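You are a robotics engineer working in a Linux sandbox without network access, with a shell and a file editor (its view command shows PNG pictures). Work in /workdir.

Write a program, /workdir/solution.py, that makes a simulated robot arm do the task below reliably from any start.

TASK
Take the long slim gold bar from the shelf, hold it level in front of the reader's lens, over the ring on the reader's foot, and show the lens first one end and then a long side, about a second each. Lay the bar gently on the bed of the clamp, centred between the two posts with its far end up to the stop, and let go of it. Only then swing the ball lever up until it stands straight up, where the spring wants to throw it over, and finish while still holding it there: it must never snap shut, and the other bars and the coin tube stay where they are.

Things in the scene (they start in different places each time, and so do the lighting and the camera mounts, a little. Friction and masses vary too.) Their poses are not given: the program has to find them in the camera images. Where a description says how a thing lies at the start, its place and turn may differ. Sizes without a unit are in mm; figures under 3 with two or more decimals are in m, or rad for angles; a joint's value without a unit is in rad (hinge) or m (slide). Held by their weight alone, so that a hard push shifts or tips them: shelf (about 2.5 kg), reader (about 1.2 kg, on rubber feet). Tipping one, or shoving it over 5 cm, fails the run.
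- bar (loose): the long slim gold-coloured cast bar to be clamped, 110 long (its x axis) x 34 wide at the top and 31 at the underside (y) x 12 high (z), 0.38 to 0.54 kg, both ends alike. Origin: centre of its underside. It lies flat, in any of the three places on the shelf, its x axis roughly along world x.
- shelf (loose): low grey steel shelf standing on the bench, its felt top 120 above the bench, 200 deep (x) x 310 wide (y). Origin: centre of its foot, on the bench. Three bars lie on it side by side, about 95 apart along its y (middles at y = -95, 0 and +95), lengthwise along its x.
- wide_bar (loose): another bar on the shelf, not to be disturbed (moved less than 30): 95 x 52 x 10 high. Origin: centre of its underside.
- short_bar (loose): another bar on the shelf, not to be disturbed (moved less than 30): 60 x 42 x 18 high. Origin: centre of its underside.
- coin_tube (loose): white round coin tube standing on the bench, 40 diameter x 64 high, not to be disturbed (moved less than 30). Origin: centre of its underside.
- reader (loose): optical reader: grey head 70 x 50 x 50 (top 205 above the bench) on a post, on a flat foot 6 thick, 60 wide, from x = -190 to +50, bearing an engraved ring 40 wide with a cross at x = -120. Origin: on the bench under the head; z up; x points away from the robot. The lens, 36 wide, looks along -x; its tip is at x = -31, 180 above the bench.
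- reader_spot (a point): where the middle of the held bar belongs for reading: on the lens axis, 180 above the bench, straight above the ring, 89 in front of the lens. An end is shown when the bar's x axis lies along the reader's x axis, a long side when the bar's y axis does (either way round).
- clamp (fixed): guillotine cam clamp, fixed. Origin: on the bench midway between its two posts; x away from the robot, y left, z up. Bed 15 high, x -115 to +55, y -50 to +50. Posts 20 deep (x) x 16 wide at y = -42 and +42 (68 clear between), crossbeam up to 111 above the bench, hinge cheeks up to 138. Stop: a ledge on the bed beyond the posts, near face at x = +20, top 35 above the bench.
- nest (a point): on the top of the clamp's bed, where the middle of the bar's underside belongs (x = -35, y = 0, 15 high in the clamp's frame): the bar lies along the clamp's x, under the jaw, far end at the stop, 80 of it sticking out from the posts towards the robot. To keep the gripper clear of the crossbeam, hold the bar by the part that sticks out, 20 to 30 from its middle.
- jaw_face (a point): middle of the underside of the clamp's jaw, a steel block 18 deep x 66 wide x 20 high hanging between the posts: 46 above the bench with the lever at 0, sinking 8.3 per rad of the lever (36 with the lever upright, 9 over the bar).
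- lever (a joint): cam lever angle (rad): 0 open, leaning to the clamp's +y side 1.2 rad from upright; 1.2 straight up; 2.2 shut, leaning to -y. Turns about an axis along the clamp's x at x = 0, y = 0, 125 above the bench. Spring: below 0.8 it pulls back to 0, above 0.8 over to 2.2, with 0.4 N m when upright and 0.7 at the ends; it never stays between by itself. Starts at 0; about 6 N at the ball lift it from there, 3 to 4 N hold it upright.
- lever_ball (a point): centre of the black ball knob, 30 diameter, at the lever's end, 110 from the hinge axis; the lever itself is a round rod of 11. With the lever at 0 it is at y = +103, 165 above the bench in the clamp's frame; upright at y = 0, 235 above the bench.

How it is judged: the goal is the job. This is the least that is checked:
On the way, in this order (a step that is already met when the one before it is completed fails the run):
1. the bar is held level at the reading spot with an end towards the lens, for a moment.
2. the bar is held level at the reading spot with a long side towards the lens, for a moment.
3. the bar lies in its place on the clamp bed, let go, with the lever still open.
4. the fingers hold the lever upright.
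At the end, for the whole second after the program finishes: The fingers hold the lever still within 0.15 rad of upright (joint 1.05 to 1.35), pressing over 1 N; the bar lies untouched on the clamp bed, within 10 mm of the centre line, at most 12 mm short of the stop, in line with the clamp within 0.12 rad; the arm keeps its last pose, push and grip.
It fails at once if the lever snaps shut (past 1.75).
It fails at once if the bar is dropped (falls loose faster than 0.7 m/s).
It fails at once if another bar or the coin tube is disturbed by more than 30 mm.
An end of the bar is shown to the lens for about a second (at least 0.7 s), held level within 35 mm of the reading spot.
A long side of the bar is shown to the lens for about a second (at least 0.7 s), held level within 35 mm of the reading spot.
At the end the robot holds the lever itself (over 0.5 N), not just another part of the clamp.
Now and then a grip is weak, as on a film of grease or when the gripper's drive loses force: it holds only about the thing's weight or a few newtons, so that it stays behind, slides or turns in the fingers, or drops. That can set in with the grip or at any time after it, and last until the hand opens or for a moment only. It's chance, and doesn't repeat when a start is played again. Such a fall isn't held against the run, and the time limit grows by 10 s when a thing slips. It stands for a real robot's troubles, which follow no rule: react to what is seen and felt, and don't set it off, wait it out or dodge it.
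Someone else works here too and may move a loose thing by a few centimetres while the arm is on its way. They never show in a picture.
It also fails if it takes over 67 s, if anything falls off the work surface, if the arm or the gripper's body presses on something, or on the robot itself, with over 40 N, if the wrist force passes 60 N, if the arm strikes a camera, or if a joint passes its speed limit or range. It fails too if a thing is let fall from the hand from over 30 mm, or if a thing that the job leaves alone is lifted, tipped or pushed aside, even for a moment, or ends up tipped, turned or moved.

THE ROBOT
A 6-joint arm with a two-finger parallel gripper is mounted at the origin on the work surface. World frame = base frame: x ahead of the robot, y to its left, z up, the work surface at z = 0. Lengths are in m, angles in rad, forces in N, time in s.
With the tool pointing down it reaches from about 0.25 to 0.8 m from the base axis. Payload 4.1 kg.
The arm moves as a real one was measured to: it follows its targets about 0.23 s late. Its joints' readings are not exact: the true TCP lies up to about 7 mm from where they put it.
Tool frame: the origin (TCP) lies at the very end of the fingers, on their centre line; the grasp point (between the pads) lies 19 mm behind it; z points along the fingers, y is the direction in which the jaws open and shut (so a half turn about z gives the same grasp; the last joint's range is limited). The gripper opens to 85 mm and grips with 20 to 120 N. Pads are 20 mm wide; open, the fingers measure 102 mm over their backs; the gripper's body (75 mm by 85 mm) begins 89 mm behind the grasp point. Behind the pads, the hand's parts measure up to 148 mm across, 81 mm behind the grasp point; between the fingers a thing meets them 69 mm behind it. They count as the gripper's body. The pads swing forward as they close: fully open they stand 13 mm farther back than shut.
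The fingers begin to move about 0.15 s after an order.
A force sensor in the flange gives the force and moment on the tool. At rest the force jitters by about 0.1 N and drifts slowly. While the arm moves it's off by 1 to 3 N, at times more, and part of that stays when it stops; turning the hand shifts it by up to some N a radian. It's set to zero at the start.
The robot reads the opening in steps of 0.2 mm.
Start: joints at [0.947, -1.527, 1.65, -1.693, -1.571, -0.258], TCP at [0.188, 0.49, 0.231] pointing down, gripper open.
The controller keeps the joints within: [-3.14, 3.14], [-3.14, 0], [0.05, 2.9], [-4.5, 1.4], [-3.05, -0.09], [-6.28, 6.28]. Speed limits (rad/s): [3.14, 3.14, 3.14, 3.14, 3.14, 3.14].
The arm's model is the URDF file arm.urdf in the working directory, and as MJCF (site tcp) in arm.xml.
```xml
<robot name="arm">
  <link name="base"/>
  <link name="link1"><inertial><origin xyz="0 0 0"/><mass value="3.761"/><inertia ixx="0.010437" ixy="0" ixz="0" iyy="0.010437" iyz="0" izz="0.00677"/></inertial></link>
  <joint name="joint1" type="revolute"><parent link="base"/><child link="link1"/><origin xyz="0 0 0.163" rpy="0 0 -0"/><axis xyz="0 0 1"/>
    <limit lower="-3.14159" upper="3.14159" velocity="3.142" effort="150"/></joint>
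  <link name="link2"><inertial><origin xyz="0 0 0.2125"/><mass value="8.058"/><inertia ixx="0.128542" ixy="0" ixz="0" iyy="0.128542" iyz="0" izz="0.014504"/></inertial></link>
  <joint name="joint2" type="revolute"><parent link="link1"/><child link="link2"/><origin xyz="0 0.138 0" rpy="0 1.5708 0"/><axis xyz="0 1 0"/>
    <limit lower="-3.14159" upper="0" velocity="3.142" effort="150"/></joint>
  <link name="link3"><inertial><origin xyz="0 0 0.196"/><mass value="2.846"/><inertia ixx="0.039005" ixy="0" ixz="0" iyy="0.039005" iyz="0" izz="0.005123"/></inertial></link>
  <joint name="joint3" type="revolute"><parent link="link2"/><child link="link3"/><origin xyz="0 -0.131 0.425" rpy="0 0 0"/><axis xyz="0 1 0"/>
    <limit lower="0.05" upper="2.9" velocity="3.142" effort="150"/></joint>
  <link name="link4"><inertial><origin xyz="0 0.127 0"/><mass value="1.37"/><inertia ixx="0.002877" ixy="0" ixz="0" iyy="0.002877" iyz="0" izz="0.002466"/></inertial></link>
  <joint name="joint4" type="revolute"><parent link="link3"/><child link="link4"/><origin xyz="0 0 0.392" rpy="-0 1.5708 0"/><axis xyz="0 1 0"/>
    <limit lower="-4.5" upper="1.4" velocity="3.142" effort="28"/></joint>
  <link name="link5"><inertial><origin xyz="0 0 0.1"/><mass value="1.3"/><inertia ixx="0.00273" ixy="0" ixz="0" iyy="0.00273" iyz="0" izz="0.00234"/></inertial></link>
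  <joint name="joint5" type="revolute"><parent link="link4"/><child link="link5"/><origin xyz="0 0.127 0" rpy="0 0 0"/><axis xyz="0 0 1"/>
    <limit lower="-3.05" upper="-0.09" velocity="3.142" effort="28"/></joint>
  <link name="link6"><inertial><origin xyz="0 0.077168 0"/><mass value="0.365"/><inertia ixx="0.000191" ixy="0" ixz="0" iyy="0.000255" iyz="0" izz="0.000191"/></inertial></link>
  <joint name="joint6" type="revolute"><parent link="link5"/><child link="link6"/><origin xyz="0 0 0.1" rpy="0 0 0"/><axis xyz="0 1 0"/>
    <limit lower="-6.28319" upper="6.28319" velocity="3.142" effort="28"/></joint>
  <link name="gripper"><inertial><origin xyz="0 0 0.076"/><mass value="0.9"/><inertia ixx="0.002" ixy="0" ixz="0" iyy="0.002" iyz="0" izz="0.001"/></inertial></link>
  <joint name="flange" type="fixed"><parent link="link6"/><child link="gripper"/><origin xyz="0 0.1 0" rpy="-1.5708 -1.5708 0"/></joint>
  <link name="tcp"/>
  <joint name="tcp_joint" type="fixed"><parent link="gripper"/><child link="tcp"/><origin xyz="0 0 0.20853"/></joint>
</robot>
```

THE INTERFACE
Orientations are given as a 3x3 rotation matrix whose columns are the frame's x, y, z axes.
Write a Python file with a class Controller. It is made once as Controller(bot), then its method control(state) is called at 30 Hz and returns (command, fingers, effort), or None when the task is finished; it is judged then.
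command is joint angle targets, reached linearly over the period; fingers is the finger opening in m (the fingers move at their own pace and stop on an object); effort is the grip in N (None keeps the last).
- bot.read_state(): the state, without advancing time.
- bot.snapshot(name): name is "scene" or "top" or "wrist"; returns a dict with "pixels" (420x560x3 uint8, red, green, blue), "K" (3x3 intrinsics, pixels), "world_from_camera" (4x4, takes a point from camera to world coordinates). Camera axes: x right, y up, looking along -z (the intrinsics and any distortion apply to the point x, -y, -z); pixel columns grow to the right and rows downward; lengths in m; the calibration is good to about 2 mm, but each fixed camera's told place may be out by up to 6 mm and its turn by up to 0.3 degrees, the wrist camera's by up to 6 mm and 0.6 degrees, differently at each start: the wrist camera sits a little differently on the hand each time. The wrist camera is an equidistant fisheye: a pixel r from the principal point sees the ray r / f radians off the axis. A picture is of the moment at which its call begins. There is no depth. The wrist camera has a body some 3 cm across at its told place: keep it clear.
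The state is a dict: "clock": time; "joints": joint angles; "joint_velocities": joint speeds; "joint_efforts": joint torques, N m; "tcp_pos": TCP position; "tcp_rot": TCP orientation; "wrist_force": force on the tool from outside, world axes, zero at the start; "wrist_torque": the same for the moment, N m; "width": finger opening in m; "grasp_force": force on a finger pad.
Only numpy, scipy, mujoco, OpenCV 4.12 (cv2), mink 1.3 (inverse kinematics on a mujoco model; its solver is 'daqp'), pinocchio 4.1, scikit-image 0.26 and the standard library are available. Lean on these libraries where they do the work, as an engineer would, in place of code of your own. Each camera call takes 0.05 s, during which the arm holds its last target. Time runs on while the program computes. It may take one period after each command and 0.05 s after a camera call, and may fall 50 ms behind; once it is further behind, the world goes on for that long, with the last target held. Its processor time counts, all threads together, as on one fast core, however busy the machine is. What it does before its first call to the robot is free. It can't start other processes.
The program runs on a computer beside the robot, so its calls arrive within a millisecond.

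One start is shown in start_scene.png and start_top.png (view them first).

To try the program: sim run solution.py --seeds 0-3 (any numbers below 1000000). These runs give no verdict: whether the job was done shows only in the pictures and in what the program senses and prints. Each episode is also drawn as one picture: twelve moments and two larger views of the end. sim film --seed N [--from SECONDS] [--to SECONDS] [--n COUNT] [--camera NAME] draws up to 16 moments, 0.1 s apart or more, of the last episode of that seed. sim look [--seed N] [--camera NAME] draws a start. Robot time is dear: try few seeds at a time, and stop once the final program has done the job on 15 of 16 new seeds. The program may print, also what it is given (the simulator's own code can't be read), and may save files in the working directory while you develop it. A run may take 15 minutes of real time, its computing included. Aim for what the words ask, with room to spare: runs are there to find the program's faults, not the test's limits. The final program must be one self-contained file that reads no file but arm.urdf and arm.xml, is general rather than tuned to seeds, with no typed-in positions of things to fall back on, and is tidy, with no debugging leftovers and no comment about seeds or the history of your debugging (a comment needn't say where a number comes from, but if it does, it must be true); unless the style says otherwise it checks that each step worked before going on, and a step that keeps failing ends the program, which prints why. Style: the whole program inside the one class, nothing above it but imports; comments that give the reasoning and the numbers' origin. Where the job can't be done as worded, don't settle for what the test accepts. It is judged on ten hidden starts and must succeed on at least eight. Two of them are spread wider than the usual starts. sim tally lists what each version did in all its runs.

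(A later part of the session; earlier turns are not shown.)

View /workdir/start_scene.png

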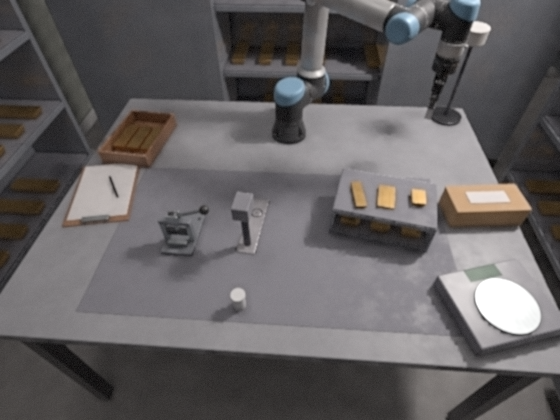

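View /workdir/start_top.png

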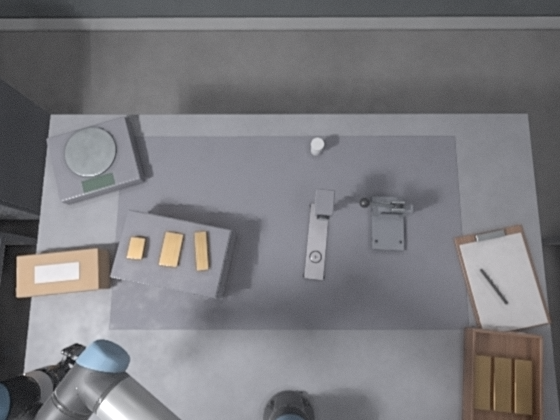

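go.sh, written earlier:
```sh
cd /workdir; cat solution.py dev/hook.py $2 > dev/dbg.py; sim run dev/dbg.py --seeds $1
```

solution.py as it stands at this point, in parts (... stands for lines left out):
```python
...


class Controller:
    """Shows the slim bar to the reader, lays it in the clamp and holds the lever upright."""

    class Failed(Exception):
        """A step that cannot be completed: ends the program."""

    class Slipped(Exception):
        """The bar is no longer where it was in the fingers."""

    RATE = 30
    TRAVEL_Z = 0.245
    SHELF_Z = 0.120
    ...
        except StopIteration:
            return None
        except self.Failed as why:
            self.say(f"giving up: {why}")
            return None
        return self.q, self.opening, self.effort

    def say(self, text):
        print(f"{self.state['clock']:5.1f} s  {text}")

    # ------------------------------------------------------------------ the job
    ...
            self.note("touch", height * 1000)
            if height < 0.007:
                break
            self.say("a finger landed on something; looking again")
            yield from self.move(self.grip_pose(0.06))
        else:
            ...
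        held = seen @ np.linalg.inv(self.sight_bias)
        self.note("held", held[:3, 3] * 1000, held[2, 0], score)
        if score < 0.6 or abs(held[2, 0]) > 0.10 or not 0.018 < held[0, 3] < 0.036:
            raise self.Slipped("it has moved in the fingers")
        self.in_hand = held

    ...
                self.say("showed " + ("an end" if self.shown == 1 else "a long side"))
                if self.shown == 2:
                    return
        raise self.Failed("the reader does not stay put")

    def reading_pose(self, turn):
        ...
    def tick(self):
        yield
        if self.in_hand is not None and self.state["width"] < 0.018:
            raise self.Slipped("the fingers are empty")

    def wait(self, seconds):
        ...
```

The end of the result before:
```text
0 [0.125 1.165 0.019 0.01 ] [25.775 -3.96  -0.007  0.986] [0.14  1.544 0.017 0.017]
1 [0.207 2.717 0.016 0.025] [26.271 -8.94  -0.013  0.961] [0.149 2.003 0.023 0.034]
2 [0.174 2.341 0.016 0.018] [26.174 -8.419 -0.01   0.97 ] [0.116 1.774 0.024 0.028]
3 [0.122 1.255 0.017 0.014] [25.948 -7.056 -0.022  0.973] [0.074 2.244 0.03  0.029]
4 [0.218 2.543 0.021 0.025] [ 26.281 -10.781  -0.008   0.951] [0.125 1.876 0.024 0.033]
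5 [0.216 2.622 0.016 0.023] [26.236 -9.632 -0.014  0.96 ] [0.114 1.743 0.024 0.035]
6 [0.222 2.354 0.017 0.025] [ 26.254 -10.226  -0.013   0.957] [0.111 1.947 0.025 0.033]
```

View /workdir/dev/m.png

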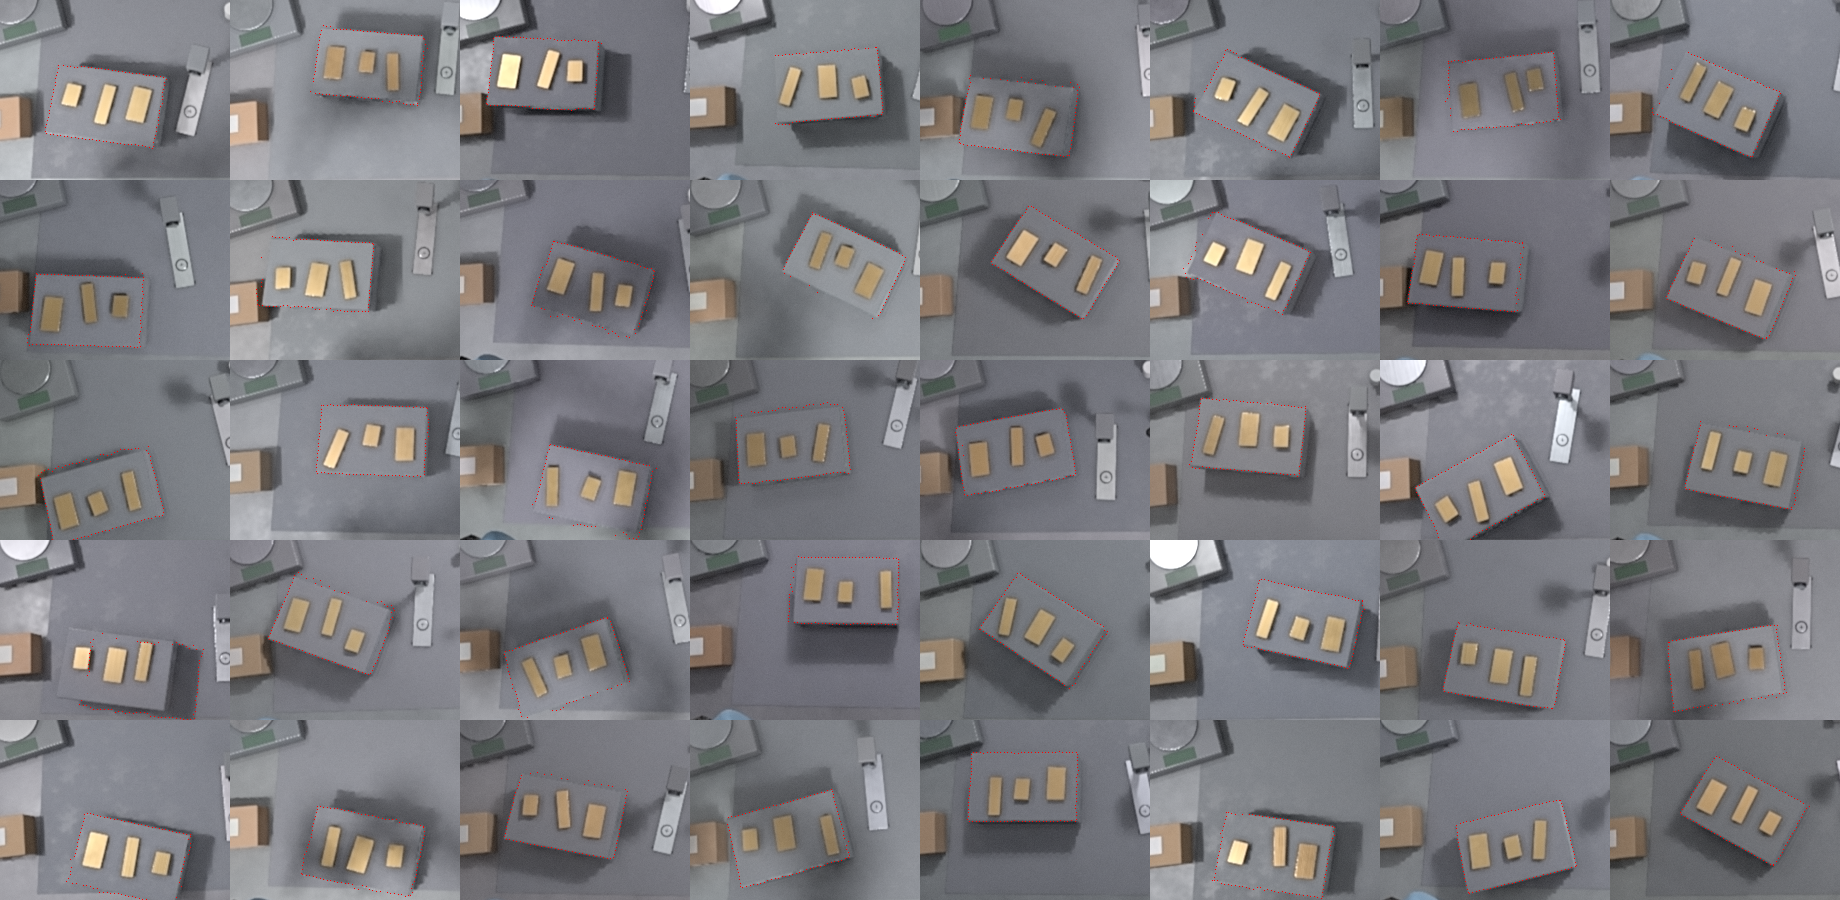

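```bash
cd /workdir; cp solution.py dev/v1.py; cat > solution.py <<'E'
import itertools

import cv2
import mink
import mujoco
import numpy as np
from scipy.optimize import least_squares
from scipy.spatial.transform import Rotation


class Controller:
    """Shows the slim bar to the reader, lays it in the clamp and holds the lever upright.

    The job is one generator that yields once per control period. The top camera finds things
    roughly; the wrist camera, whose mount is first calibrated on the pads, finds them relative
    to the hand, which cancels the arm's own error; the last millimetres are done by touch.

    Poses are 4x4 matrices in m. Edge models and boxes (x0, x1, y0, y1, z0, z1) are written in mm.
    The bar's frame is at its centre here, with x towards the wrist camera's side of the hand.
    """

    class Failed(Exception):
        """A step cannot be completed; ends the program."""

    class Slipped(Exception):
        """The bar has moved in the fingers, or left them."""

    RATE = 30
    TRAVEL_Z = 0.245     # fingertips 40 mm over the tallest thing, the reader's head
    SHELF_Z = 0.120
    BED_Z = 0.015
    BAR_HALF = 0.006     # half the bar's height
    BAR_OPENING = 0.056  # 11 mm of room each side of the bar
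    TAIL_GRIP = 0.026    # from the bar's middle, within the 20 to 30 that clears the crossbeam
    GRIP = 60            # some ten times the bar's weight; more only bends the fingers outwards
    BALL_RADIUS = 0.015
    UPRIGHT = 1.2
    LEAN = 0.17          # of the hand towards the open lever, so that the idle finger clears the rod
    DOWN = np.array([0, 0, -1.0])

    BAR_BOX = (-58, 58, -20, 20, -7, 7)
    # What stands in the hand's way or hides the bar: frame with cheeks, open lever, and head with lens.
    CLAMP_BOXES = ((-13, 13, -51, 51, 26, 139), (-15, 15, 0, 118, 125, 180))
    READER_BOX = (-31, 50, -25, 25, 155, 205)
    SHELF_BOX = (-100, 100, -155, 155, 0, 120)

    def __init__(self, bot):
        self.arm = mink.Configuration(mujoco.MjModel.from_xml_path("arm.xml"))
        self.tcp_task = mink.FrameTask("tcp", "site", position_cost=1.0, orientation_cost=0.5, lm_damping=1e-6)
        self.bot = bot
        self.state = bot.read_state()
        self.q = np.array(self.state["joints"])
        self.target = self.home = self.tool_pose(self.state)
        self.opening = self.state["width"]
        self.forces = []
        self.mount_error = np.eye(4)
        self.clamp = self.reader = self.bar = None  # the bar's pose is where it last lay
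        self.shelf_guess, self.shelf_views = None, []
        self.in_hand = self.held_width = None       # the bar's pose in the tool frame, and the opening on it
        self.shown = 0                              # how many of the two showings are done
        self.job = self.run()

    def control(self, state):
        self.state = state
        self.forces = self.forces[-4:] + [np.array(state["wrist_force"])]
        try:
            next(self.job)
        except StopIteration:
            return None
        except self.Failed as why:
            self.say(f"giving up: {why}")
            return None
        return self.q, self.opening, self.GRIP

    def say(self, text):
        print(f"{self.state['clock']:5.1f} s  {text}")

    def note(self, *a):
        pass

    # ------------------------------------------------------------------ the job

    def run(self):
        yield from self.survey()
        yield from self.bring_bar()
        for _ in range(3):
            if (yield from self.raise_lever()):
                return
            self.say("the lever did not come up")
        raise self.Failed("three tries did not raise the lever")

    def survey(self):
        """Finds everything from above, and calibrates the wrist camera at two finger openings."""
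        top, wide = self.look("top"), self.look("wrist")
        self.opening = 0.040
        yield
        # The windows cover the arm's reach ahead of it; everything faces the robot, more or less.
        yaws = np.arange(-0.8, 0.81, 0.05)
        self.clamp, clamp_score = self.find([top], self.clamp_model, (0.58, -0.1), (0.27, 0.5), yaws)
        self.reader, reader_score = self.find([top], self.reader_model, (0.58, -0.1), (0.27, 0.5), yaws)
        self.bar, bar_score = self.find_bar(top, (0.55, 0.15), (0.3, 0.5), [self.SHELF_Z])
        for name, score in (("clamp", clamp_score), ("reader", reader_score), ("slim bar", bar_score)):
            if score < 0.5:
                raise self.Failed(f"the top camera does not see the {name}")
        self.shelf_guess, self.shelf_views = self.bar[:2, 3].copy(), [top]
        yield from self.fingers(self.opening)
        self.mount_error = self.calibrate([wide, self.look("wrist")])

    def bring_bar(self):
        """Shelf, reader, clamp; after a slip it carries on with whatever is still to do.

        The bar is carried by its middle: its weight then cannot turn it in the fingers, and if
        it falls, it falls flat. Only on the clamp's bed does the grip change to its tail.
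        """
        slipped = False
        for _ in range(6):
            try:
                if slipped:
                    yield from self.recover()
                if self.shown < 2 or not self.on_bed():
                    yield from self.pick(self.choose_grip() if slipped else 0.0)
                    yield from self.move(self.raised(self.target, 0.018))
                    yield from self.settle(0.002)
                    self.check_grip(self.look("wrist"))
                    yield from self.show()
                    yield from self.set_down()
                slipped = False
                self.face(self.heading(self.clamp))
                yield from self.pick(self.TAIL_GRIP)
                yield from self.slide_in()
                if (yield from self.check_seated()):
                    return
            except self.Slipped as how:
                self.say(f"the bar slipped: {how}")
                slipped = True
        raise self.Failed("six tries did not get the bar into the clamp")

    # ------------------------------------------------------------------ taking the bar

    def grip_pose(self, offset, height):
        """Upright hand `offset` behind the bar's middle, with the TCP `height` above its underside."""
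        middle = self.apply(self.bar, (-offset, 0, 0))
        return self.pose(middle + (0, 0, height - self.BAR_HALF), self.heading(self.bar), roll=np.pi)

    def pick(self, offset):
        """Grips the bar as deeply as the surface under it allows."""
        # 22 mm passes over the tallest bar (18); fingers already beside the bar may stay down.
        beside = self.distance(self.target, self.grip_pose(offset, 0)) < 0.04
        height = 0.003 if beside else 0.022
        self.opening = self.BAR_OPENING
        if not beside:
            yield from self.travel(self.grip_pose(offset, 0.07))
        for _ in range(6):
            # Look again until the bar is where it was last seen, since someone may move it.
            yield from self.settle(0.002)
            view = self.look("wrist")
            self.sight_bar(view, keep_height=beside)
            self.opening = self.room_for_fingers(view, offset)
            if len(self.shelf_views) == 1:
                self.shelf_views.append(view)
            goal = self.grip_pose(offset, height)
            far = self.distance(goal, self.target) > 0.003
            yield from self.move(goal)
            if far and not beside:
                continue
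            yield from self.settle(0.001)
            yield from self.touch_down(height - 0.003, 0.014)
            tips = self.target[2, 3] + self.pad_setback(self.opening) - self.grip_pose(offset, 0)[2, 3]
            self.note("touch", tips * 1000)
            if tips < 0.007:  # the camera judges the height to about 5 mm; the lowest bar is 10 high
                break
            self.say("a finger landed on something")
            beside, height = False, 0.022
            yield from self.move(self.grip_pose(offset, 0.06))
        else:
            raise self.Failed("the fingers do not get down beside the bar")
        self.bar = self.raised(self.bar, tips)
        # Closing and bending under the grip carry the tips forward, hence a little air under them.
        yield from self.move(self.grip_pose(offset, 0.0012), least=0.2)
        yield from self.settle(0.001)
        yield from self.fingers(0.0)
        self.in_hand = self.pose((offset, 0, 0.0012 - self.BAR_HALF), roll=np.pi)
        self.held_width = self.state["width"]
        yield from self.tick()
        self.sight_held(self.look("wrist"))

    def room_for_fingers(self, view, offset):
        """The opening that puts a finger (8.5 thick) midway between the bar and its nearest neighbour."""
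        grid = np.array([(x - offset, side * y, self.BAR_HALF) for side in (-1, 1)
                         for y in np.arange(0.022, 0.050, 0.001) for x in (-0.012, 0, 0.012)])
        points = self.apply(self.bar, grid)
        uv = self.project(view, points).astype(np.float32)
        gold = cv2.remap(view["gold"], uv[None], None, cv2.INTER_LINEAR)[0] > 0.2
        gold &= self.unobstructed(view, points, view["solids"])
        gap = np.abs(grid[gold, 1]).min(initial=1.0) - 0.017
        return float(np.clip(0.034 + gap - 0.0085, 0.042, self.BAR_OPENING))

    def sight_held(self, view):
        """Updates the bar's place in the hand and masks it in the view; says whether it had moved."""
        spread = (0.006, 0.002, 0.002, 0.005, 0.05, 0.01)
        expected = view["tool"] @ self.in_hand
        bar, score = self.fit_bar(view, expected, spread)
        if score < 0.8:
            bar, score = max((self.fit_bar(view, expected @ self.pose((x, 0, 0), pitch=pitch), spread)
                              for x in (-0.01, 0, 0.01) for pitch in (-0.4, 0, 0.4)), key=lambda found: found[1])
        view["solids"].append((bar, self.BAR_BOX))
        seen = np.linalg.inv(view["tool"]) @ bar
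        pitch = -np.arcsin(seen[2, 0])
        self.note("held", seen[:3, 3] * 1000, pitch, score, self.state["width"] * 1000)
        if score < 0.5:
            return True
        moved = abs(seen[0, 3] - self.in_hand[0, 3]) > 0.004 or abs(pitch + np.arcsin(self.in_hand[2, 0])) > 0.12
        # Glare on the bar's rounded edges scatters the seen pitch by about 0.03, so small ones count
        # as level. The hand makes up for at most 0.2: beyond that it would reach the crossbeam.
        if moved or abs(pitch) < 0.08:
            pitch = np.clip(pitch, -0.2, 0.2) if abs(pitch) > 0.08 else 0.0
        else:
            pitch = -np.arcsin(self.in_hand[2, 0])
        self.in_hand = self.pose((seen[0, 3], 0, self.in_hand[2, 3]), pitch=pitch, roll=np.pi)
        return moved

    def check_grip(self, view):
        # The fingers bend more the nearer their tips the bar sits, so the opening betrays a slide.
        if self.sight_held(view) or abs(self.state["width"] - self.held_width) > 0.0007:
            raise self.Slipped("it has moved in the fingers")

    def carry_pose(self, bar):
        """The tool pose that puts the held bar at the pose `bar`."""
        return bar @ np.linalg.inv(self.in_hand)

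    # ------------------------------------------------------------------ the reader

    def show(self):
        if self.shown == 2:
            return
        # Seen from 50 mm to the side, the reader is not hidden behind the bar.
        yield from self.travel(self.carry_pose(self.reader @ self.pose((-0.13, -0.05, self.TRAVEL_Z + self.BAR_HALF))))
        yield from self.settle(0.003)
        view = self.look("wrist")
        self.check_grip(view)
        if not self.sight_reader(view):
            raise self.Failed("the wrist camera does not see the reader")
        for _ in range(5):
            spot = self.reading_pose()
            if self.target[2, 3] > spot[2, 3] + 0.02:
                yield from self.move(self.carry_pose(self.raised(spot, 0.03)))
            yield from self.move(self.carry_pose(spot))
            yield from self.settle(0.002)
            yield from self.wait(0.9)
            view = self.look("wrist")
            self.check_grip(view)
            self.sight_reader(view)
            if self.distance(self.reading_pose(), spot) > 0.010:
                self.say("the reader has been moved")
                yield from self.move(self.raised(self.target, 0.04))
                continue
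            self.say("showed " + ("an end", "a long side")[self.shown])
            self.shown += 1
            if self.shown == 2:
                return
        raise self.Failed("the reader does not stay put")

    def reading_pose(self):
        """The bar on the lens axis over the ring: end on at first, then a quarter turn."""
        spot = self.reader @ self.pose((-0.120, 0, 0.180), yaw=self.shown * np.pi / 2)
        # The turning bar sweeps 58 mm round the spot, and the ball's top is level with the lens axis.
        # Where the two could meet, 14 mm more height clears the ball and is still within the lens (36 wide).
        ball = self.apply(self.clamp, self.ball_at(0))
        return self.raised(spot, 0.014 if np.linalg.norm((ball - spot[:3, 3])[:2]) < 0.095 else 0)

    # ------------------------------------------------------------------ the clamp's bed

    def over_bed(self, x, height):
        """The tool pose with the bar's middle at the clamp's x, on its centre line, `height` over the bed."""
        return self.carry_pose(self.clamp @ self.pose((x, 0, self.BED_Z + self.BAR_HALF + height)))

    def set_down(self):
        """Lays the bar on the open part of the bed, 20 mm short of the posts."""
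        yield from self.travel(self.carry_pose(self.clamp @ self.pose((-0.115, -0.05, 0.20))))
        yield from self.settle(0.002)
        view = self.look("wrist")
        self.sight_held(view)
        self.clamp, score = self.find([view], self.clamp_model, self.clamp[:2, 3], (0.03, 0.03),
                                      self.heading(self.clamp) + np.arange(-0.08, 0.081, 0.02))
        if not self.sight_clamp(view):
            raise self.Failed("the wrist camera does not see the clamp")
        # A bar that has slid may hang lower than it seems. A grip beyond the middle needs more room.
        height = 0.006 if abs(self.state["width"] - self.held_width) < 0.0007 and self.in_hand[2, 0] == 0 else 0.025
        yield from self.move(self.over_bed(-0.085 + 0.6 * min(self.in_hand[0, 3], 0), height))
        yield from self.settle(0.001)
        yield from self.put_down(height - 0.006, 0.020)

    def put_down(self, quick, slow):
        if not (yield from self.touch_down(quick, slow)):
            raise self.Failed("the bar does not come down on anything")
        yield from self.settle()
        bar = self.target @ self.in_hand
        self.note("down", bar[:3, 3] * 1000)
        self.bar, self.in_hand = self.pose(bar[:3, 3], self.heading(bar)), None
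        yield from self.fingers(self.BAR_OPENING)

    def on_bed(self):
        lies = np.linalg.inv(self.clamp) @ self.bar
        return -0.11 < lies[0, 3] < -0.03 and abs(lies[1, 3]) < 0.02 and abs(lies[1, 0]) < 0.35 and lies[2, 3] > 0.015

    def slide_in(self):
        """Floats the bar 4 mm over the bed, under the jaw and up to the stop, and lays it down there."""
        self.clamp[2, 3] = self.bar[2, 3] - self.BAR_HALF - self.BED_Z  # the bed has just been touched
        ahead = self.clamp[:3, 0]
        yield from self.move(self.over_bed(min((self.bar - self.clamp)[:3, 3] @ ahead, -0.040), 0.004))
        yield from self.move(self.over_bed(-0.040, 0.004), least=0.8)
        yield from self.settle(0.001)
        if (yield from self.creep(ahead, 0.010, 0.008)):
            yield from self.move(self.shifted(self.target, -0.0008 * ahead), least=0.2)
        yield from self.settle()
        yield from self.put_down(0, 0.012)

    def check_seated(self):
        yield from self.move(self.shifted(self.target, (0, 0, 0.13) - 0.03 * self.clamp[:3, 0]))
        yield from self.settle(0.002)
        view = self.look("wrist")
        self.sight_bar(view, keep_height=True)
        view["solids"].append((self.bar, self.BAR_BOX))
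        self.sight_clamp(view)
        lies = np.linalg.inv(self.clamp) @ self.bar
        short, aside, turn = -35 - lies[0, 3] * 1000, lies[1, 3] * 1000, self.heading(lies)
        self.say(f"the bar lies {short:.1f} mm short of the stop, {aside:.1f} mm off centre, turned {turn:.3f} rad")
        return short < 6 and abs(aside) < 5 and abs(turn) < 0.06  # half of what the task allows

    # ------------------------------------------------------------------ after a slip

    def recover(self):
        """Ends with the bar lying at a known place and the hand open, which also ends a weak grip."""
        if self.in_hand is None:
            yield from self.find_fallen()
        elif self.distance(self.target @ self.in_hand, self.bar) < 0.03:
            yield from self.put_down(0.008, 0.020)
        else:
            yield from self.set_down()

    def find_fallen(self):
        fell_at = self.target[:3, 3].copy()
        self.opening = self.BAR_OPENING
        floors = [0.006, self.SHELF_Z]  # bench, reader's foot and bed all lie within 9 mm of the first
        yield from self.travel(self.pose((fell_at[0] - 0.03, fell_at[1], 0.30), roll=np.pi))
        yield from self.settle(0.003)
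        view = self.look("wrist")
        bar, score = self.find_bar(view, fell_at[:2], (0.2, 0.25), floors)
        if score > 0.7:
            view["solids"].append((bar, self.BAR_BOX))
            self.sight_reader(view)
        else:
            yield from self.travel(self.raised(self.home, 0.02))
            yield from self.settle(0.01)
            bar, score = self.find_bar(self.look("top"), fell_at[:2], (0.3, 0.4), floors)
        if score < 0.6:
            raise self.Failed("the fallen bar is not to be seen lying flat")
        self.bar = bar
        self.say(f"found the bar again at {np.round(bar[:3, 3], 3)}")

    def face(self, heading):
        """Both ends are alike: points the bar's x axis to the end nearer `heading`."""
        if np.cos(self.heading(self.bar) - heading) < 0:
            self.bar = self.bar @ self.pose(yaw=np.pi)

    def choose_grip(self):
        """For a bar that may lie anywhere: turns its frame and returns the offset that leave the hand room."""
        if self.on_bed():
            return 0.0
        obstacles = [(self.clamp, box) for box in self.CLAMP_BOXES] + [(self.reader, self.READER_BOX)]
        if self.bar[2, 3] < self.SHELF_Z:
            shelf, _ = self.find(self.shelf_views, self.shelf_model, self.shelf_guess, (0.15, 0.15), np.arange(-0.9, 0.91, 0.03))
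            obstacles.append((shelf, self.SHELF_BOX))
        # Lower outlines of fingers, knuckles, body and camera, from the task's sizes at this opening.
        hand = np.vstack([self.rectangle(-10, 10, 37, 0), self.rectangle(-18, 18, 44, -60), self.rectangle(-18, 18, 60, -85),
                          self.rectangle(-38, 38, 60, -108), self.circle((77, -19, -171), 18, 0, 12)])[:, :3]
        options = []
        for turn, offset in itertools.product((0, np.pi), (0, 0.015, -0.015, 0.03, -0.03)):
            bar = self.bar @ self.pose(yaw=turn)
            points = self.apply(self.pose(bar[:3, 3], self.heading(bar)) @ self.pose((-offset, 0, -self.BAR_HALF), roll=np.pi), hand)
            room = 0.015
            for T, box in obstacles:  # the hand comes from above, so each counts as solid down to the bench
                p, (low, high) = self.apply(np.linalg.inv(T), points), np.reshape(box, (3, 2)).T / 1000
                room = min(room, np.c_[p - high, (low - p)[:, :2]].max(1).min())
            options.append((room - 0.1 * abs(offset) - 0.0005 * abs(self.heading(bar)), room, offset, bar))
        _, room, offset, self.bar = max(options, key=lambda option: option[0])
        self.note("grip", room * 1000, offset, self.heading(self.bar))
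        if room < 0:
            raise self.Failed("the bar has fallen where the hand does not fit")
        return offset

    # ------------------------------------------------------------------ the lever

    def ball_at(self, angle):
        return np.array([0, 0.110 * np.sin(self.UPRIGHT - angle), 0.125 + 0.110 * np.cos(self.UPRIGHT - angle)])

    def lever_pose(self, angle, opening, gap=0.0, height=0.0):
        """The hand astride the ball, jaws along its swing, the pushing pad `gap` away from it."""
        # While the pad pushes at a flat angle, sliding would jam the lever, so the ball must roll
        # towards the fingertips: 15 mm per rad. Past the spring's dead point it may slide back in.
        depth = np.interp(angle, (0, 0.55, 0.85, self.UPRIGHT), (0.021, 0.012, 0.012, 0.017))
        tcp = (0, self.BALL_RADIUS + gap - opening / 2, height - depth - self.pad_setback(opening))
        return self.clamp @ self.pose(self.ball_at(angle), roll=-self.LEAN) @ self.pose(tcp, roll=np.pi)

    def raise_lever(self):
        """Pushes the ball up with one pad, and shuts the other behind it before the spring turns over.

        From then on the ball sits between the pads in the direction it wants to go, so holding
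        it does not depend on friction. A grip of that kind is not to be had at the start: the
        rod is in the second finger's way.
        """
        wide, cage, half_way = 0.085, 0.033, 0.6
        self.opening = wide
        yield from self.travel(self.lever_pose(0, wide, 0.005, 0.065), self.TRAVEL_Z - 0.01)
        yield from self.settle(0.001)
        view = self.look("wrist")
        view["solids"].append((self.bar, self.BAR_BOX))
        self.sight_clamp(view)
        yield from self.move(self.lever_pose(0, wide, 0.005), least=0.8)
        yield from self.settle()
        push = self.target[:3, 1].copy()
        if not (yield from self.creep(push, 0.011, 0.007)):
            return False
        error = (self.target - self.lever_pose(0, wide))[:3, 3] @ push
        self.note("ball", error * 1000)
        self.clamp = self.shifted(self.clamp, error * push)
        for u in self.ramp(2.0):
            self.aim(self.lever_pose(u * half_way, wide))
            yield
        # The hand backs off as the fingers shut, so the pushing pad stays put. The fingers lag
        # about three periods less than the arm does and get their orders that much later.
        orders = [wide] * 3
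        for u in np.r_[self.ramp(1.2), np.ones(3)]:
            orders.append(wide + u * (cage - wide))
            self.aim(self.lever_pose(half_way, orders[-1]))
            self.opening = orders[-4]
            yield
        yield from self.settle(0.001)
        if abs(self.lever_angle(half_way) - half_way) > 0.1:
            for u in self.ramp(1.5):  # lower whatever is between the fingers the way it came
                self.opening = wide
                self.aim(self.lever_pose((1 - u) * half_way, wide, 0.005))
                yield
            return False
        for u in self.ramp(1.6):
            self.hold_ball(half_way + u * (self.UPRIGHT - half_way), cage, u)
            yield
        for i in range(self.RATE):
            self.opening = cage if i < 8 else 0.0
            self.hold_ball(self.UPRIGHT, cage, 1)
            yield
        angle = self.lever_angle(self.UPRIGHT)
        if self.state["width"] < 0.02 or not abs(angle - self.UPRIGHT) < 0.1:
            raise self.Failed("the lever is not upright in the fingers")
        self.say(f"holding the lever at {angle:.2f} rad, with {self.state['grasp_force']:.0f} N on a pad")
        return True

    def hold_ball(self, angle, cage, centring):
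        """Centres the cage on the ball; should the spring prise the fingers open, the catching pad stays put."""
        opening = max(self.state["width"], cage)
        self.aim(self.lever_pose(angle, opening, centring * (cage / 2 - self.BALL_RADIUS) + opening - cage))

    def lever_angle(self, expected):
        """The lever's angle by the ball's outline in the wrist camera; infinite if it is not there."""
        ball, score = self.fit([self.look("wrist")], self.ball_model, self.clamp @ self.pose(self.ball_at(expected)),
                               (0.002, 0.004, 0.001, 1e-6, 1e-6, 1e-6))
        _, y, z = self.apply(np.linalg.inv(self.clamp), ball[:3, 3])
        self.note("lever", self.UPRIGHT - np.arctan2(y, z - 0.125), score, self.apply(np.linalg.inv(self.target), ball[:3, 3]) * 1000)
        return self.UPRIGHT - np.arctan2(y, z - 0.125) if score > 0.4 else np.inf

    # ------------------------------------------------------------------ motion

    def solve(self, pose, iterations=2):
        self.arm.update(self.q)
        self.tcp_task.set_target(mink.SE3.from_matrix(pose))
        for _ in range(iterations):
            self.arm.integrate_inplace(mink.solve_ik(self.arm, [self.tcp_task], 1.0, "daqp", 1e-9), 1.0)
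        return self.arm.q.copy()

    def aim(self, pose):
        """Sets this period's joint targets, no joint faster than 2.6 rad/s (the limit is 3.14)."""
        step = self.solve(pose) - self.q
        self.q = self.q + step / max(1, np.abs(step).max() * self.RATE / 2.6)
        self.target = pose

    def tick(self):
        """One control period. Bent fingers read about 28 mm on the bar, so below 20 it is gone."""
        yield
        if self.in_hand is not None and self.state["width"] < 0.020:
            self.in_hand = None
            raise self.Slipped("the fingers are empty")

    def wait(self, seconds):
        for _ in range(round(seconds * self.RATE)):
            yield from self.tick()

    def settle(self, within=0.0005):
        """Waits, a second at most, for the lagging arm to reach its target."""
        for _ in range(self.RATE):
            error = np.abs(self.tool_pose(self.state) - self.target)
            if np.linalg.norm(error[:3, 3]) < within and error[:3, :3].max() < 10 * within:
                return
            yield from self.tick()

    def ramp(self, seconds):
        """Minimum-jerk progress from 0 to 1, one value per period; peak speed 1.875/T, acceleration 5.77/T^2."""
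        u = np.linspace(0, 1, round(seconds * self.RATE) + 1)[1:]
        return u ** 3 * (10 - 15 * u + 6 * u * u)

    def move(self, goal, least=0.3):
        """A straight line at up to 0.65 m/s, 1.5 m/s^2 and 2 rad/s.

        Headings are interpolated within one turn, so the last joint never winds up.
        """
        start, length = self.target, self.distance(self.target, goal)
        a, b = (Rotation.from_matrix(T[:3, :3] * (1, -1, -1)).as_euler("ZYX") for T in (start, goal))
        turn = b - a
        if length < 0.1:  # close to things, go the short way round
            turn[0] = (turn[0] + np.pi) % (2 * np.pi) - np.pi
        sweep = np.abs(turn).max() + length / np.linalg.norm(start[:2, 3] + goal[:2, 3])  # the base turns too
        for u in self.ramp(max(least, 1.875 * length / 0.65, np.sqrt(5.77 * length / 1.5), 1.875 * sweep / 2.0)):
            yaw, pitch, roll = a + u * turn
            self.aim(self.pose(start[:3, 3] + u * (goal - start)[:3, 3], yaw, pitch, roll + np.pi))
            yield from self.tick()

    def travel(self, goal, height=TRAVEL_Z):
        """Up, across and down."""
        if self.target[2, 3] < height - 0.02:
            yield from self.move(self.raised(self.target, height - self.target[2, 3]))
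        if goal[2, 3] < height - 0.02:
            yield from self.move(self.raised(goal, height - goal[2, 3]))
        yield from self.move(goal)

    def creep(self, direction, distance, speed):
        """Advances until something pushes back with 3 N; says whether anything did.

        The arm is stiff (about 20 N/mm) and lags, so the speeds are low and on contact the
        target jumps back to where the arm really is. The sensor's zero wanders: it is taken anew.
        """
        rest = np.mean(self.forces, 0)
        for _ in range(round(distance / speed * self.RATE)):
            self.aim(self.shifted(self.target, direction * speed / self.RATE))
            yield from self.tick()
            if (rest - self.forces[-1]) @ direction > 3.0:
                lead = (self.target[:3, 3] - self.state["tcp_pos"]) @ direction
                self.aim(self.shifted(self.target, -direction * (lead + 0.0002)))
                yield from self.tick()
                return True
        return False

    def touch_down(self, quick, slow):
        """Creeps down the distance `quick`, where no contact is expected, and then `slow`, where it is."""
        return (yield from self.creep(self.DOWN, quick, 0.014)) or (yield from self.creep(self.DOWN, slow, 0.008))

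    def fingers(self, opening):
        """Orders an opening and waits until the fingers, which start 0.15 s late, stand still."""
        self.opening = opening
        widths = []
        while len(widths) < 10 or (np.ptp(widths[-4:]) > 0.0003 and len(widths) < 45):
            yield
            widths.append(self.state["width"])

    # ------------------------------------------------------------------ geometry

    @staticmethod
    def pose(xyz=(0, 0, 0), yaw=0.0, pitch=0.0, roll=0.0):
        T = np.eye(4)
        T[:3, :3] = Rotation.from_euler("ZYX", [yaw, pitch, roll]).as_matrix()
        T[:3, 3] = xyz
        return T

    @staticmethod
    def tool_pose(state):
        T = np.eye(4)
        T[:3, :3], T[:3, 3] = state["tcp_rot"], state["tcp_pos"]
        return T

    @staticmethod
    def shifted(T, offset):
        T = T.copy()
        T[:3, 3] += offset
        return T

    def raised(self, T, height):
        return self.shifted(T, (0, 0, height))

    @staticmethod
    def apply(T, points):
        return np.asarray(points) @ T[:3, :3].T + T[:3, 3]

    @staticmethod
    def heading(T):
        return np.arctan2(T[1, 0], T[0, 0])

    @staticmethod
    def distance(A, B):
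        return np.linalg.norm(A[:3, 3] - B[:3, 3])

    @staticmethod
    def pad_setback(opening):
        """How far behind the TCP the fingertips stand: a swinging link sized to give the stated 13 mm when open."""
        return 0.0572 - np.sqrt(0.0575 ** 2 - (opening / 2 - 0.0055) ** 2)

    # ------------------------------------------------------------------ edge models
    # A model maps the eye's position in the thing's frame to its edges and the boxes that hide them.
    # An edge sample is a row: point (m), tangent, outward direction, and sign (+1 brighter outside,
    # -1 darker outside, 0 either). Sizes the task does not give were measured in wrist pictures.

    @staticmethod
    def line(a, b, outward, sign=0, step=6):
        a, b = np.array(a, float), np.array(b, float)
        length = np.linalg.norm(b - a)
        n = max(2, round(length / step))
        points = a + (b - a) * ((np.arange(n) + 0.5) / n)[:, None]
        return np.c_[points / 1000, np.tile([*(b - a) / length, *outward, sign], (n, 1))]

    def rectangle(self, x0, x1, y, z, sign=0, step=6):
        return np.vstack([self.line((x0, -y, z), (x0, y, z), (-1, 0, 0), sign, step),
                          self.line((x1, -y, z), (x1, y, z), (1, 0, 0), sign, step),
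                          self.line((x0, -y, z), (x1, -y, z), (0, -1, 0), sign, step),
                          self.line((x0, y, z), (x1, y, z), (0, 1, 0), sign, step)])

    @staticmethod
    def circle(centre, radius, sign, n, axis=(0, 0, 1)):
        turn = Rotation.align_vectors([axis], [(0, 0, 1)])[0]
        a = np.arange(n) * 2 * np.pi / n
        outward = turn.apply(np.c_[np.cos(a), np.sin(a), 0 * a])
        along = turn.apply(np.c_[-np.sin(a), np.cos(a), 0 * a])
        return np.c_[(centre + radius * outward) / 1000, along, outward, np.full(n, sign)]

    def ball_model(self, eye, centre=(0, 0, 0)):
        return self.circle(centre, 14.8, 1, 36, eye * 1000 - centre), []

    def clamp_model(self, eye):
        """Bed, crossbeam, hinge cheeks, two dark screws and the ball of the open lever."""
        cheeks = [self.line((x, -17, 138), (x, 17, 138), (np.sign(x), 0, 0), sign, 5)
                  for x, sign in ((-12.5, 0), (12.5, 0), (-8.5, 1), (8.5, 1))]
        screws = [self.circle((-90, y, 16), 5.1, 1, 8) for y in (-38, 38)]
        edges = [self.rectangle(-114.5, 54.5, 49.5, 15), self.rectangle(-10, 10, 49.5, 111), *cheeks, *screws,
                 self.ball_model(eye, self.ball_at(0) * 1000)[0]]
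        return np.vstack(edges), [(-9, 9, -49, 49, 16, 110), (-11.5, 11.5, -16.5, 16.5, 111, 136),
                                  (-6, 6, 10, 85, 128, 158), (-9, 9, 93, 112, 156, 174)]

    def reader_model(self, eye):
        """Foot, top of the head, both sides of the dark ring, and the rim of the lens."""
        edges = [self.rectangle(-190, 50, 30, 6, step=8), self.rectangle(-20, 50, 25, 205, step=8),
                 self.circle((-120, 0, 6), 20.5, 1, 24), self.circle((-120, 0, 6), 16.5, -1, 16),
                 self.circle((-31, 0, 180), 18, 0, 24, (1, 0, 0))]
        return np.vstack(edges), [(-19, 49, -24, 24, 155, 204), (-30, -19, -12, 12, 168, 192), (5, 25, -10, 10, 7, 155)]

    def shelf_model(self, eye):
        return self.rectangle(-100, 100, 155, 120, step=10), []

    def bar_outline(self, eye):
        return self.rectangle(-54, 54, 16, 6, -1, step=4), []

    def bar_model(self, eye):
        """The bar's silhouette: edges between a face turned to the eye and one turned away."""
        length, top, bottom, height = 108.5, 32, 30, 12  # as it looks: its rounded edges show dark
        corner = {s: np.array([s[0] * length, s[1] * (top if s[2] > 0 else bottom), s[2] * height]) / 2
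                  for s in itertools.product((-1, 1), repeat=3)}
        taper = np.array([0, 0, (top - bottom) / 2 / height])
        edges = []
        for a, b in itertools.combinations(corner, 2):
            normals = [np.eye(3)[i] * a[i] - (i == 1) * taper for i in range(3) if a[i] == b[i]]
            if len({n @ (eye * 1000 - corner[a]) > 0 for n in normals}) == 2:
                edges.append(self.line(corner[a], corner[b], (corner[a] + corner[b]) / 40, -1, 3))
        return np.vstack(edges), []

    def pad_edges(self, opening):
        """The dark inner faces of the pads and the fingers' ends, in the tool frame."""
        half, tip, edges = 9.5, -self.pad_setback(opening) * 1000, []
        for side in (-1, 1):
            y = side * (opening * 500 + 0.5)  # dark faces look half a millimetre smaller than they are
            edges += [self.line((-half, y, tip - 2), (-half, y, tip - 50), (-1, 0, 0), 1, 2),
                      self.line((half, y + side / 2, tip - 4), (half, y + side / 2, tip - 50), (1, 0, 0), 1, 3),
                      self.line((-9, y, tip), (9, y, tip), (0, 0, 1), 1, 1.5),
                      self.line((half, y, tip), (half, y + side * 5, tip), (0, 0, 1), 0, 0.7)]
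        return np.vstack(edges)

    # ------------------------------------------------------------------ seeing

    def look(self, name):
        state = self.bot.read_state()
        return self.develop(self.bot.snapshot(name), name, state)

    def develop(self, shot, name, state):
        """A view: brightness and goldness (both relative to the exposure), the camera, and what blocks its sight."""
        r, g, b = cv2.split(shot["pixels"].astype(np.float32) / np.float32(np.median(shot["pixels"][::4, ::4, 1])))
        view = dict(grey=cv2.GaussianBlur((r + g + b) / 3, (0, 0), 0.7), gold=cv2.GaussianBlur((r + g) / 2 - b, (0, 0), 0.7),
                    K=shot["K"], camera=shot["world_from_camera"], fisheye=name == "wrist", solids=[])
        if name == "wrist":
            tool, w, tip = self.tool_pose(state), state["width"] * 500, 1 - self.pad_setback(state["width"]) * 1000
            hand = [(-12, 12, w - 1.5, w + 11, -75, tip), (-12, 12, -w - 11, 1.5 - w, -75, tip),  # fingers
                    (-18, 18, w, 76, -110, -66), (-18, 18, -76, -w, -110, -66), (-30, 30, -76, 76, -130, -100)]
            view.update(camera=view["camera"] @ self.mount_error, tool=tool, opening=state["width"],
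                        solids=[(tool, box) for box in hand])
        return view

    @staticmethod
    def project(view, points):
        p = (points - view["camera"][:3, 3]) @ view["camera"][:3, :3] * (1, -1, -1)
        r = np.hypot(p[:, 0], p[:, 1]) + 1e-12
        scale = np.arctan2(r, p[:, 2]) / r if view["fisheye"] else 1 / p[:, 2]
        return p[:, :2] * scale[:, None] * view["K"].diagonal()[:2] + view["K"][:2, 2]

    def unobstructed(self, view, points, solids):
        """Which points the camera sees past the (pose, box) pairs, by the slab test."""
        free = np.ones(len(points), bool)
        for T, box in solids:
            inverse = np.linalg.inv(T)
            eye = self.apply(inverse, view["camera"][:3, 3])
            rays = self.apply(inverse, points) - eye + 1e-12
            t = (np.reshape(box, (3, 2)) / 1000 - eye[:, None]) / rays[:, :, None]
            free &= np.maximum(t.min(2).max(1), 0) > np.minimum(t.max(2).min(1), 1)
        return free

    def search(self, views, model, centre, reach, yaws, channel="grey", cell=0.003):
        """The best upright pose on a grid within `reach` (x, y) of `centre` (x, y, z).

        The pictures are redrawn as plans at the heights of the model's level edges. There each
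        edge sample scores the gradient along its normal, saturated so that faint edges count as
        much as glaring ones. Gradients are complex numbers; squaring one drops its sign.
        """
        edges = model(np.array([0, 0, 10.0]))[0]
        edges = edges[np.abs(edges[:, 5]) + np.abs(edges[:, 8]) < 0.05]
        levels = edges[:, 2].round(3)
        nx, ny = (np.asarray(reach) / cell).astype(int)
        margin = int(np.linalg.norm(edges[:, :2], axis=1).max() / cell) + 2
        xs, ys = (c + cell * np.arange(-n - margin, n + margin + 1) for c, n in zip(centre, (nx, ny)))
        grid = np.stack(np.meshgrid(xs, ys, centre[2], indexing="ij"), -1).reshape(-1, 3)
        plans = dict.fromkeys(levels, 0)
        for z, view in itertools.product(plans, views):
            uv = self.project(view, grid + (0, 0, z)).astype(np.float32).reshape(len(xs), len(ys), 2)
            plan = cv2.remap(view[channel], uv, None, cv2.INTER_LINEAR, borderMode=cv2.BORDER_REPLICATE)
            g = cv2.Sobel(plan, -1, 0, 1) + 1j * cv2.Sobel(plan, -1, 1, 0)
            size = np.abs(g) + 1e-6
            plans[z] = plans[z] + np.stack([g / (size + 0.6), g * g / size / (size + 0.3)])
        best = (-np.inf,)
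        for yaw in yaws:
            places = (edges[:, 0] + 1j * edges[:, 1]) * np.exp(1j * yaw) / cell + margin * (1 + 1j)
            normals = (edges[:, 6] + 1j * edges[:, 7]) * np.exp(1j * yaw)
            total = np.zeros((2 * nx + 1, 2 * ny + 1), np.complex64)
            for place, n, z, sign in zip(places, normals, levels, edges[:, 9]):
                i, j = round(place.real), round(place.imag)
                window = plans[z][int(sign == 0), i:i + 2 * nx + 1, j:j + 2 * ny + 1]
                total += window * np.complex64(np.conj(sign * n if sign else n * n))
            i, j = np.unravel_index(total.real.argmax(), total.shape)
            best = max(best, (total.real[i, j], xs[i + margin], ys[j + margin], yaw))
        return self.pose((best[1], best[2], centre[2]), best[3])

    def match(self, view, model, T, channel, reach):
        """Looks up to `reach` pixels to either side of each visible edge sample for the edge in the picture.

        Returns the samples found, their pixels, their normals in the picture, and how many were in sight.
        """
        edges, boxes = model(self.apply(np.linalg.inv(T), view["camera"][:3, 3])) if model else (view["edges"], [])
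        points = self.apply(T, edges[:, :3])
        uv = self.project(view, points)
        along, outward = (self.project(view, points + 1e-4 * edges[:, i:i + 3] @ T[:3, :3].T) - uv for i in (3, 6))
        normals = along[:, ::-1] * (1, -1) / np.linalg.norm(along, axis=1, keepdims=True)
        normals *= np.where((normals * outward).sum(1) < 0, -1, 1)[:, None]
        offsets = np.arange(-reach - 1, reach + 1.1, 0.5)
        taps = (uv[:, None] + offsets[:, None] * normals[:, None]).astype(np.float32)
        slope = np.gradient(cv2.remap(view[channel], taps, None, cv2.INTER_CUBIC), 0.5, axis=1)
        slope = np.where(edges[:, 9:] == 0, np.abs(slope), slope * edges[:, 9:])
        inner = slope[:, 1:-1]
        peaks = inner * (inner >= slope[:, :-2]) * (inner >= slope[:, 2:])
        rows, k = np.arange(len(edges)), (peaks * np.exp(-0.5 * (offsets[1:-1] / reach) ** 2)).argmax(1)
        a, b, c = (slope[rows, k + i] for i in range(3))  # a parabola through the peak gives fractions of a pixel
        shift = offsets[k + 1] + np.clip(0.25 * (a - c) / np.minimum(a - 2 * b + c, -1e-9), -0.25, 0.25)
        visible = self.unobstructed(view, points, view["solids"] + [(T, box) for box in boxes])
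        visible &= ((uv > reach + 2) & (uv < np.array(view[channel].shape[::-1]) - reach - 3)).all(1)
        good = visible & (peaks[rows, k] > (0.03 if channel == "gold" else 0.015))  # above the pixel noise
        return edges[good, :3], (uv + shift[:, None] * normals)[good], normals[good], visible.sum()

    def fit(self, views, model, start, spread, channel="grey", reaches=(6, 3, 2)):
        """Refines a pose on the pictures' edges; `spread` is how unsure `start` is, per axis and angle.

        Also returns the share of the visible edge samples that end within a pixel of an edge.
        """
        def moved(x):
            step = np.eye(4)
            step[:3, 3], step[:3, :3] = (x * spread)[:3], Rotation.from_rotvec((x * spread)[3:]).as_matrix()
            return start @ step

        def residuals(x):
            T = moved(x)
            return np.concatenate([((self.project(view, self.apply(T, points)) - pixels) * normals).sum(1)
                                   for view, (points, pixels, normals, _) in zip(views, matches)] + [x])

        x = np.zeros(6)
        for reach in reaches:
            matches = [self.match(view, model, moved(x), channel, reach) for view in views]
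            x = least_squares(residuals, x, loss="soft_l1" if reach > 3 else "cauchy", f_scale=0.7, max_nfev=12, ftol=1e-3).x
        return moved(x), (np.abs(residuals(x)[:-6]) < 1).sum() / max(sum(m[3] for m in matches), 20)

    def find(self, views, model, centre, reach, yaws):
        """Search and fit for a thing that stands on the bench."""
        guess = self.search(views, model, (*centre, 0), reach, yaws)
        return self.fit(views, model, guess, (0.01, 0.01, 1e-6, 1e-6, 1e-6, 0.05), reaches=(4, 2))

    def fit_bar(self, view, start, spread):
        fixtures = [(self.clamp, box) for box in self.CLAMP_BOXES] + [(self.reader, self.READER_BOX)]
        return self.fit([dict(view, solids=view["solids"] + fixtures)], self.bar_model, start, spread, "gold")

    def find_bar(self, view, centre, reach, floors):
        """The slim bar at any heading, on whichever of the heights `floors` it fits best."""
        guesses = [self.search([view], self.bar_outline, (*centre, floor + self.BAR_HALF), reach,
                               np.arange(-1.56, 1.57, 0.08), "gold") for floor in floors]
        fits = [self.fit_bar(view, guess, (0.01, 0.01, 0.003, 1e-6, 1e-6, 0.08)) for guess in guesses]
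        self.note("find", *[(f[0][:3, 3] * 1000, round(f[1], 2)) for f in fits])
        return max(fits, key=lambda found: found[1])

    def sight_bar(self, view, keep_height):
        """Updates the lying bar. A height known by touch is kept; a fallen bar may lean on something."""
        tilt = 0.05 if self.bar[2, 3] < 0.1 and not keep_height else 1e-6
        spread = (0.01, 0.01, 1e-6 if keep_height else 0.004, tilt / 10, tilt, 0.08)
        heading = self.heading(self.bar)
        bar, score = self.fit_bar(view, self.bar, spread)
        if score < 0.85:
            guess, _ = self.find_bar(view, self.bar[:2, 3], (0.09, 0.09), [self.bar[2, 3] - self.BAR_HALF])
            guess[2, 3] = self.bar[2, 3]
            bar, score = max((bar, score), self.fit_bar(view, guess, spread), key=lambda found: found[1])
        self.note("bar", bar[:3, 3] * 1000, self.heading(bar), bar[2, 0], score)
        if score < 0.5:
            raise self.Failed("the wrist camera does not see the bar")
        self.bar = bar
        self.face(heading)

    def sight_reader(self, view):
        """Updates the reader, which may have been moved some centimetres; says whether it was seen."""
        yaws = self.heading(self.reader) + np.arange(-0.4, 0.41, 0.04)
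        fits = [self.fit([view], self.reader_model, self.reader, (0.01, 0.01, 1e-6, 1e-6, 1e-6, 0.05)),
                self.find([view], self.reader_model, self.reader[:2, 3], (0.08, 0.08), yaws)]
        reader, score = max(fits, key=lambda found: found[1])
        self.note("reader", reader[:3, 3] * 1000, self.heading(reader), [f[1] for f in fits])
        if score > 0.45:
            self.reader = reader
        return score > 0.45

    def sight_clamp(self, view):
        """Updates the clamp, height included, as this pose of the arm sees it; says whether it was seen."""
        clamp, score = self.fit([view], self.clamp_model, self.clamp, (0.005, 0.005, 0.003, 1e-6, 1e-6, 0.02))
        self.note("clamp", clamp[:3, 3] * 1000, self.heading(clamp), score)
        if score > 0.5:
            self.clamp = clamp
        return score > 0.5

    def calibrate(self, views):
        """The wrist camera's true pose relative to the told one, from where it sees the pads."""
        from_tool = np.linalg.inv(views[0]["camera"]) @ views[0]["tool"]
        local = []
        for view in views:
            edges = self.pad_edges(view["opening"])
            edges[:, :9] = np.c_[self.apply(from_tool, edges[:, :3]), *(edges[:, i:i + 3] @ from_tool[:3, :3].T for i in (3, 6))]
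            local.append(dict(view, camera=np.eye(4), solids=[], edges=edges))
        # The mount may be out by 6 mm, more than the pads' edges are apart: hence several starts.
        spread = [0.003] * 3 + [0.002] * 3
        fits = [self.fit(local, None, self.pose((x, y, 0)), spread, reaches=(4, 2))
                for x, y in itertools.product((-0.004, 0, 0.004), repeat=2)]
        seen, score = self.fit(local, None, max(fits, key=lambda found: found[1])[0], spread, reaches=(2,))
        self.note("mount", -seen[:3, 3] * 1000, score)
        if score < 0.5:
            raise self.Failed("the wrist camera does not see the pads")
        return np.linalg.inv(seen)
E
bash dev/go.sh 3
```

```text
seed 3: ran (41.33 s, 0.62 s of it while the program computed)
  peaks (forces smoothed over 0.04 s; joint_speed as a share of its limit): {'wrist_N': 13.13, 'joint_speed': 0.59}; upsets: ['reader was moved 25 mm at 11.1 s']
  printed:
      0.1     find (array([490.07, 350.49, 126.2 ]), np.float64(1.0))
      1.1     mount [ 0.52 -2.34 -1.09] 0.901
      3.6     bar [492.87 348.76 128.53] -0.268 0.0 0.989
      4.4     bar [491.87 348.94 128.18] -0.269 0.0 1.0
      7.7     touch -2.785
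      8.6     held [-0.59 -0.38 -6.02] 0.006 0.978 27.918
      9.3     held [-0.59 -0.39 -6.05] 0.002 0.957 27.918
     11.6     held [-0.75 -0.42 -5.3 ] 0.019 0.978 27.918
     11.6     reader [636.9  -59.61  -0.  ] -0.25 [0.27 0.77]
     13.7     held [-0.9  -0.37 -5.15] 0.016 0.978 27.918
     13.7     reader [634.9  -60.72  -0.  ] -0.254 [0.74 0.58]
     13.7 s  showed an end
     16.3     held [-0.43 -0.17 -4.79] -0.002 0.978 27.918
     16.3     reader [634.43 -58.74  -0.  ] -0.261 [0.69 0.69]
     16.3 s  showed a long side
     18.9     held [-0.49 -0.28 -5.13] 0.023 1.0 27.918
     18.9     clamp [ 655.05 -260.87   -0.08] 0.189 0.786
     21.1     down [ 571.27 -276.88   21.36]
     21.6     bar [ 571.2  -276.37   21.36] 0.186 0.0 1.0
     23.7     touch -0.839
     24.6     held [26.98 -0.33 -6.48] 0.022 1.0 27.918
     28.0     down [ 619.17 -267.73   21.44]
     29.6     bar [ 620.54 -266.91   21.44] 0.187 -0.0 1.0
     29.6     clamp [ 654.39 -260.99   -0.71] 0.191 0.723
     29.6 s  the bar lies -0.6 mm short of the stop, 0.6 mm off centre, turned -0.004 rad
     31.6     clamp [ 652.57 -263.65   -8.89] 0.195 0.736
     34.0     ball 0.425
     37.3     lever 0.62 1.0 [  0.86  -2.13 -19.64]
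     40.0     lever 1.215 0.5 [ -2.48   1.65 -17.58]
     40.0 s  holding the lever at 1.22 rad, with 63 N on a pad
    dev/runs/214520603.pkl
seed 3 drawn, picture: /workdir/pics/film_15_3.png
1 run
```

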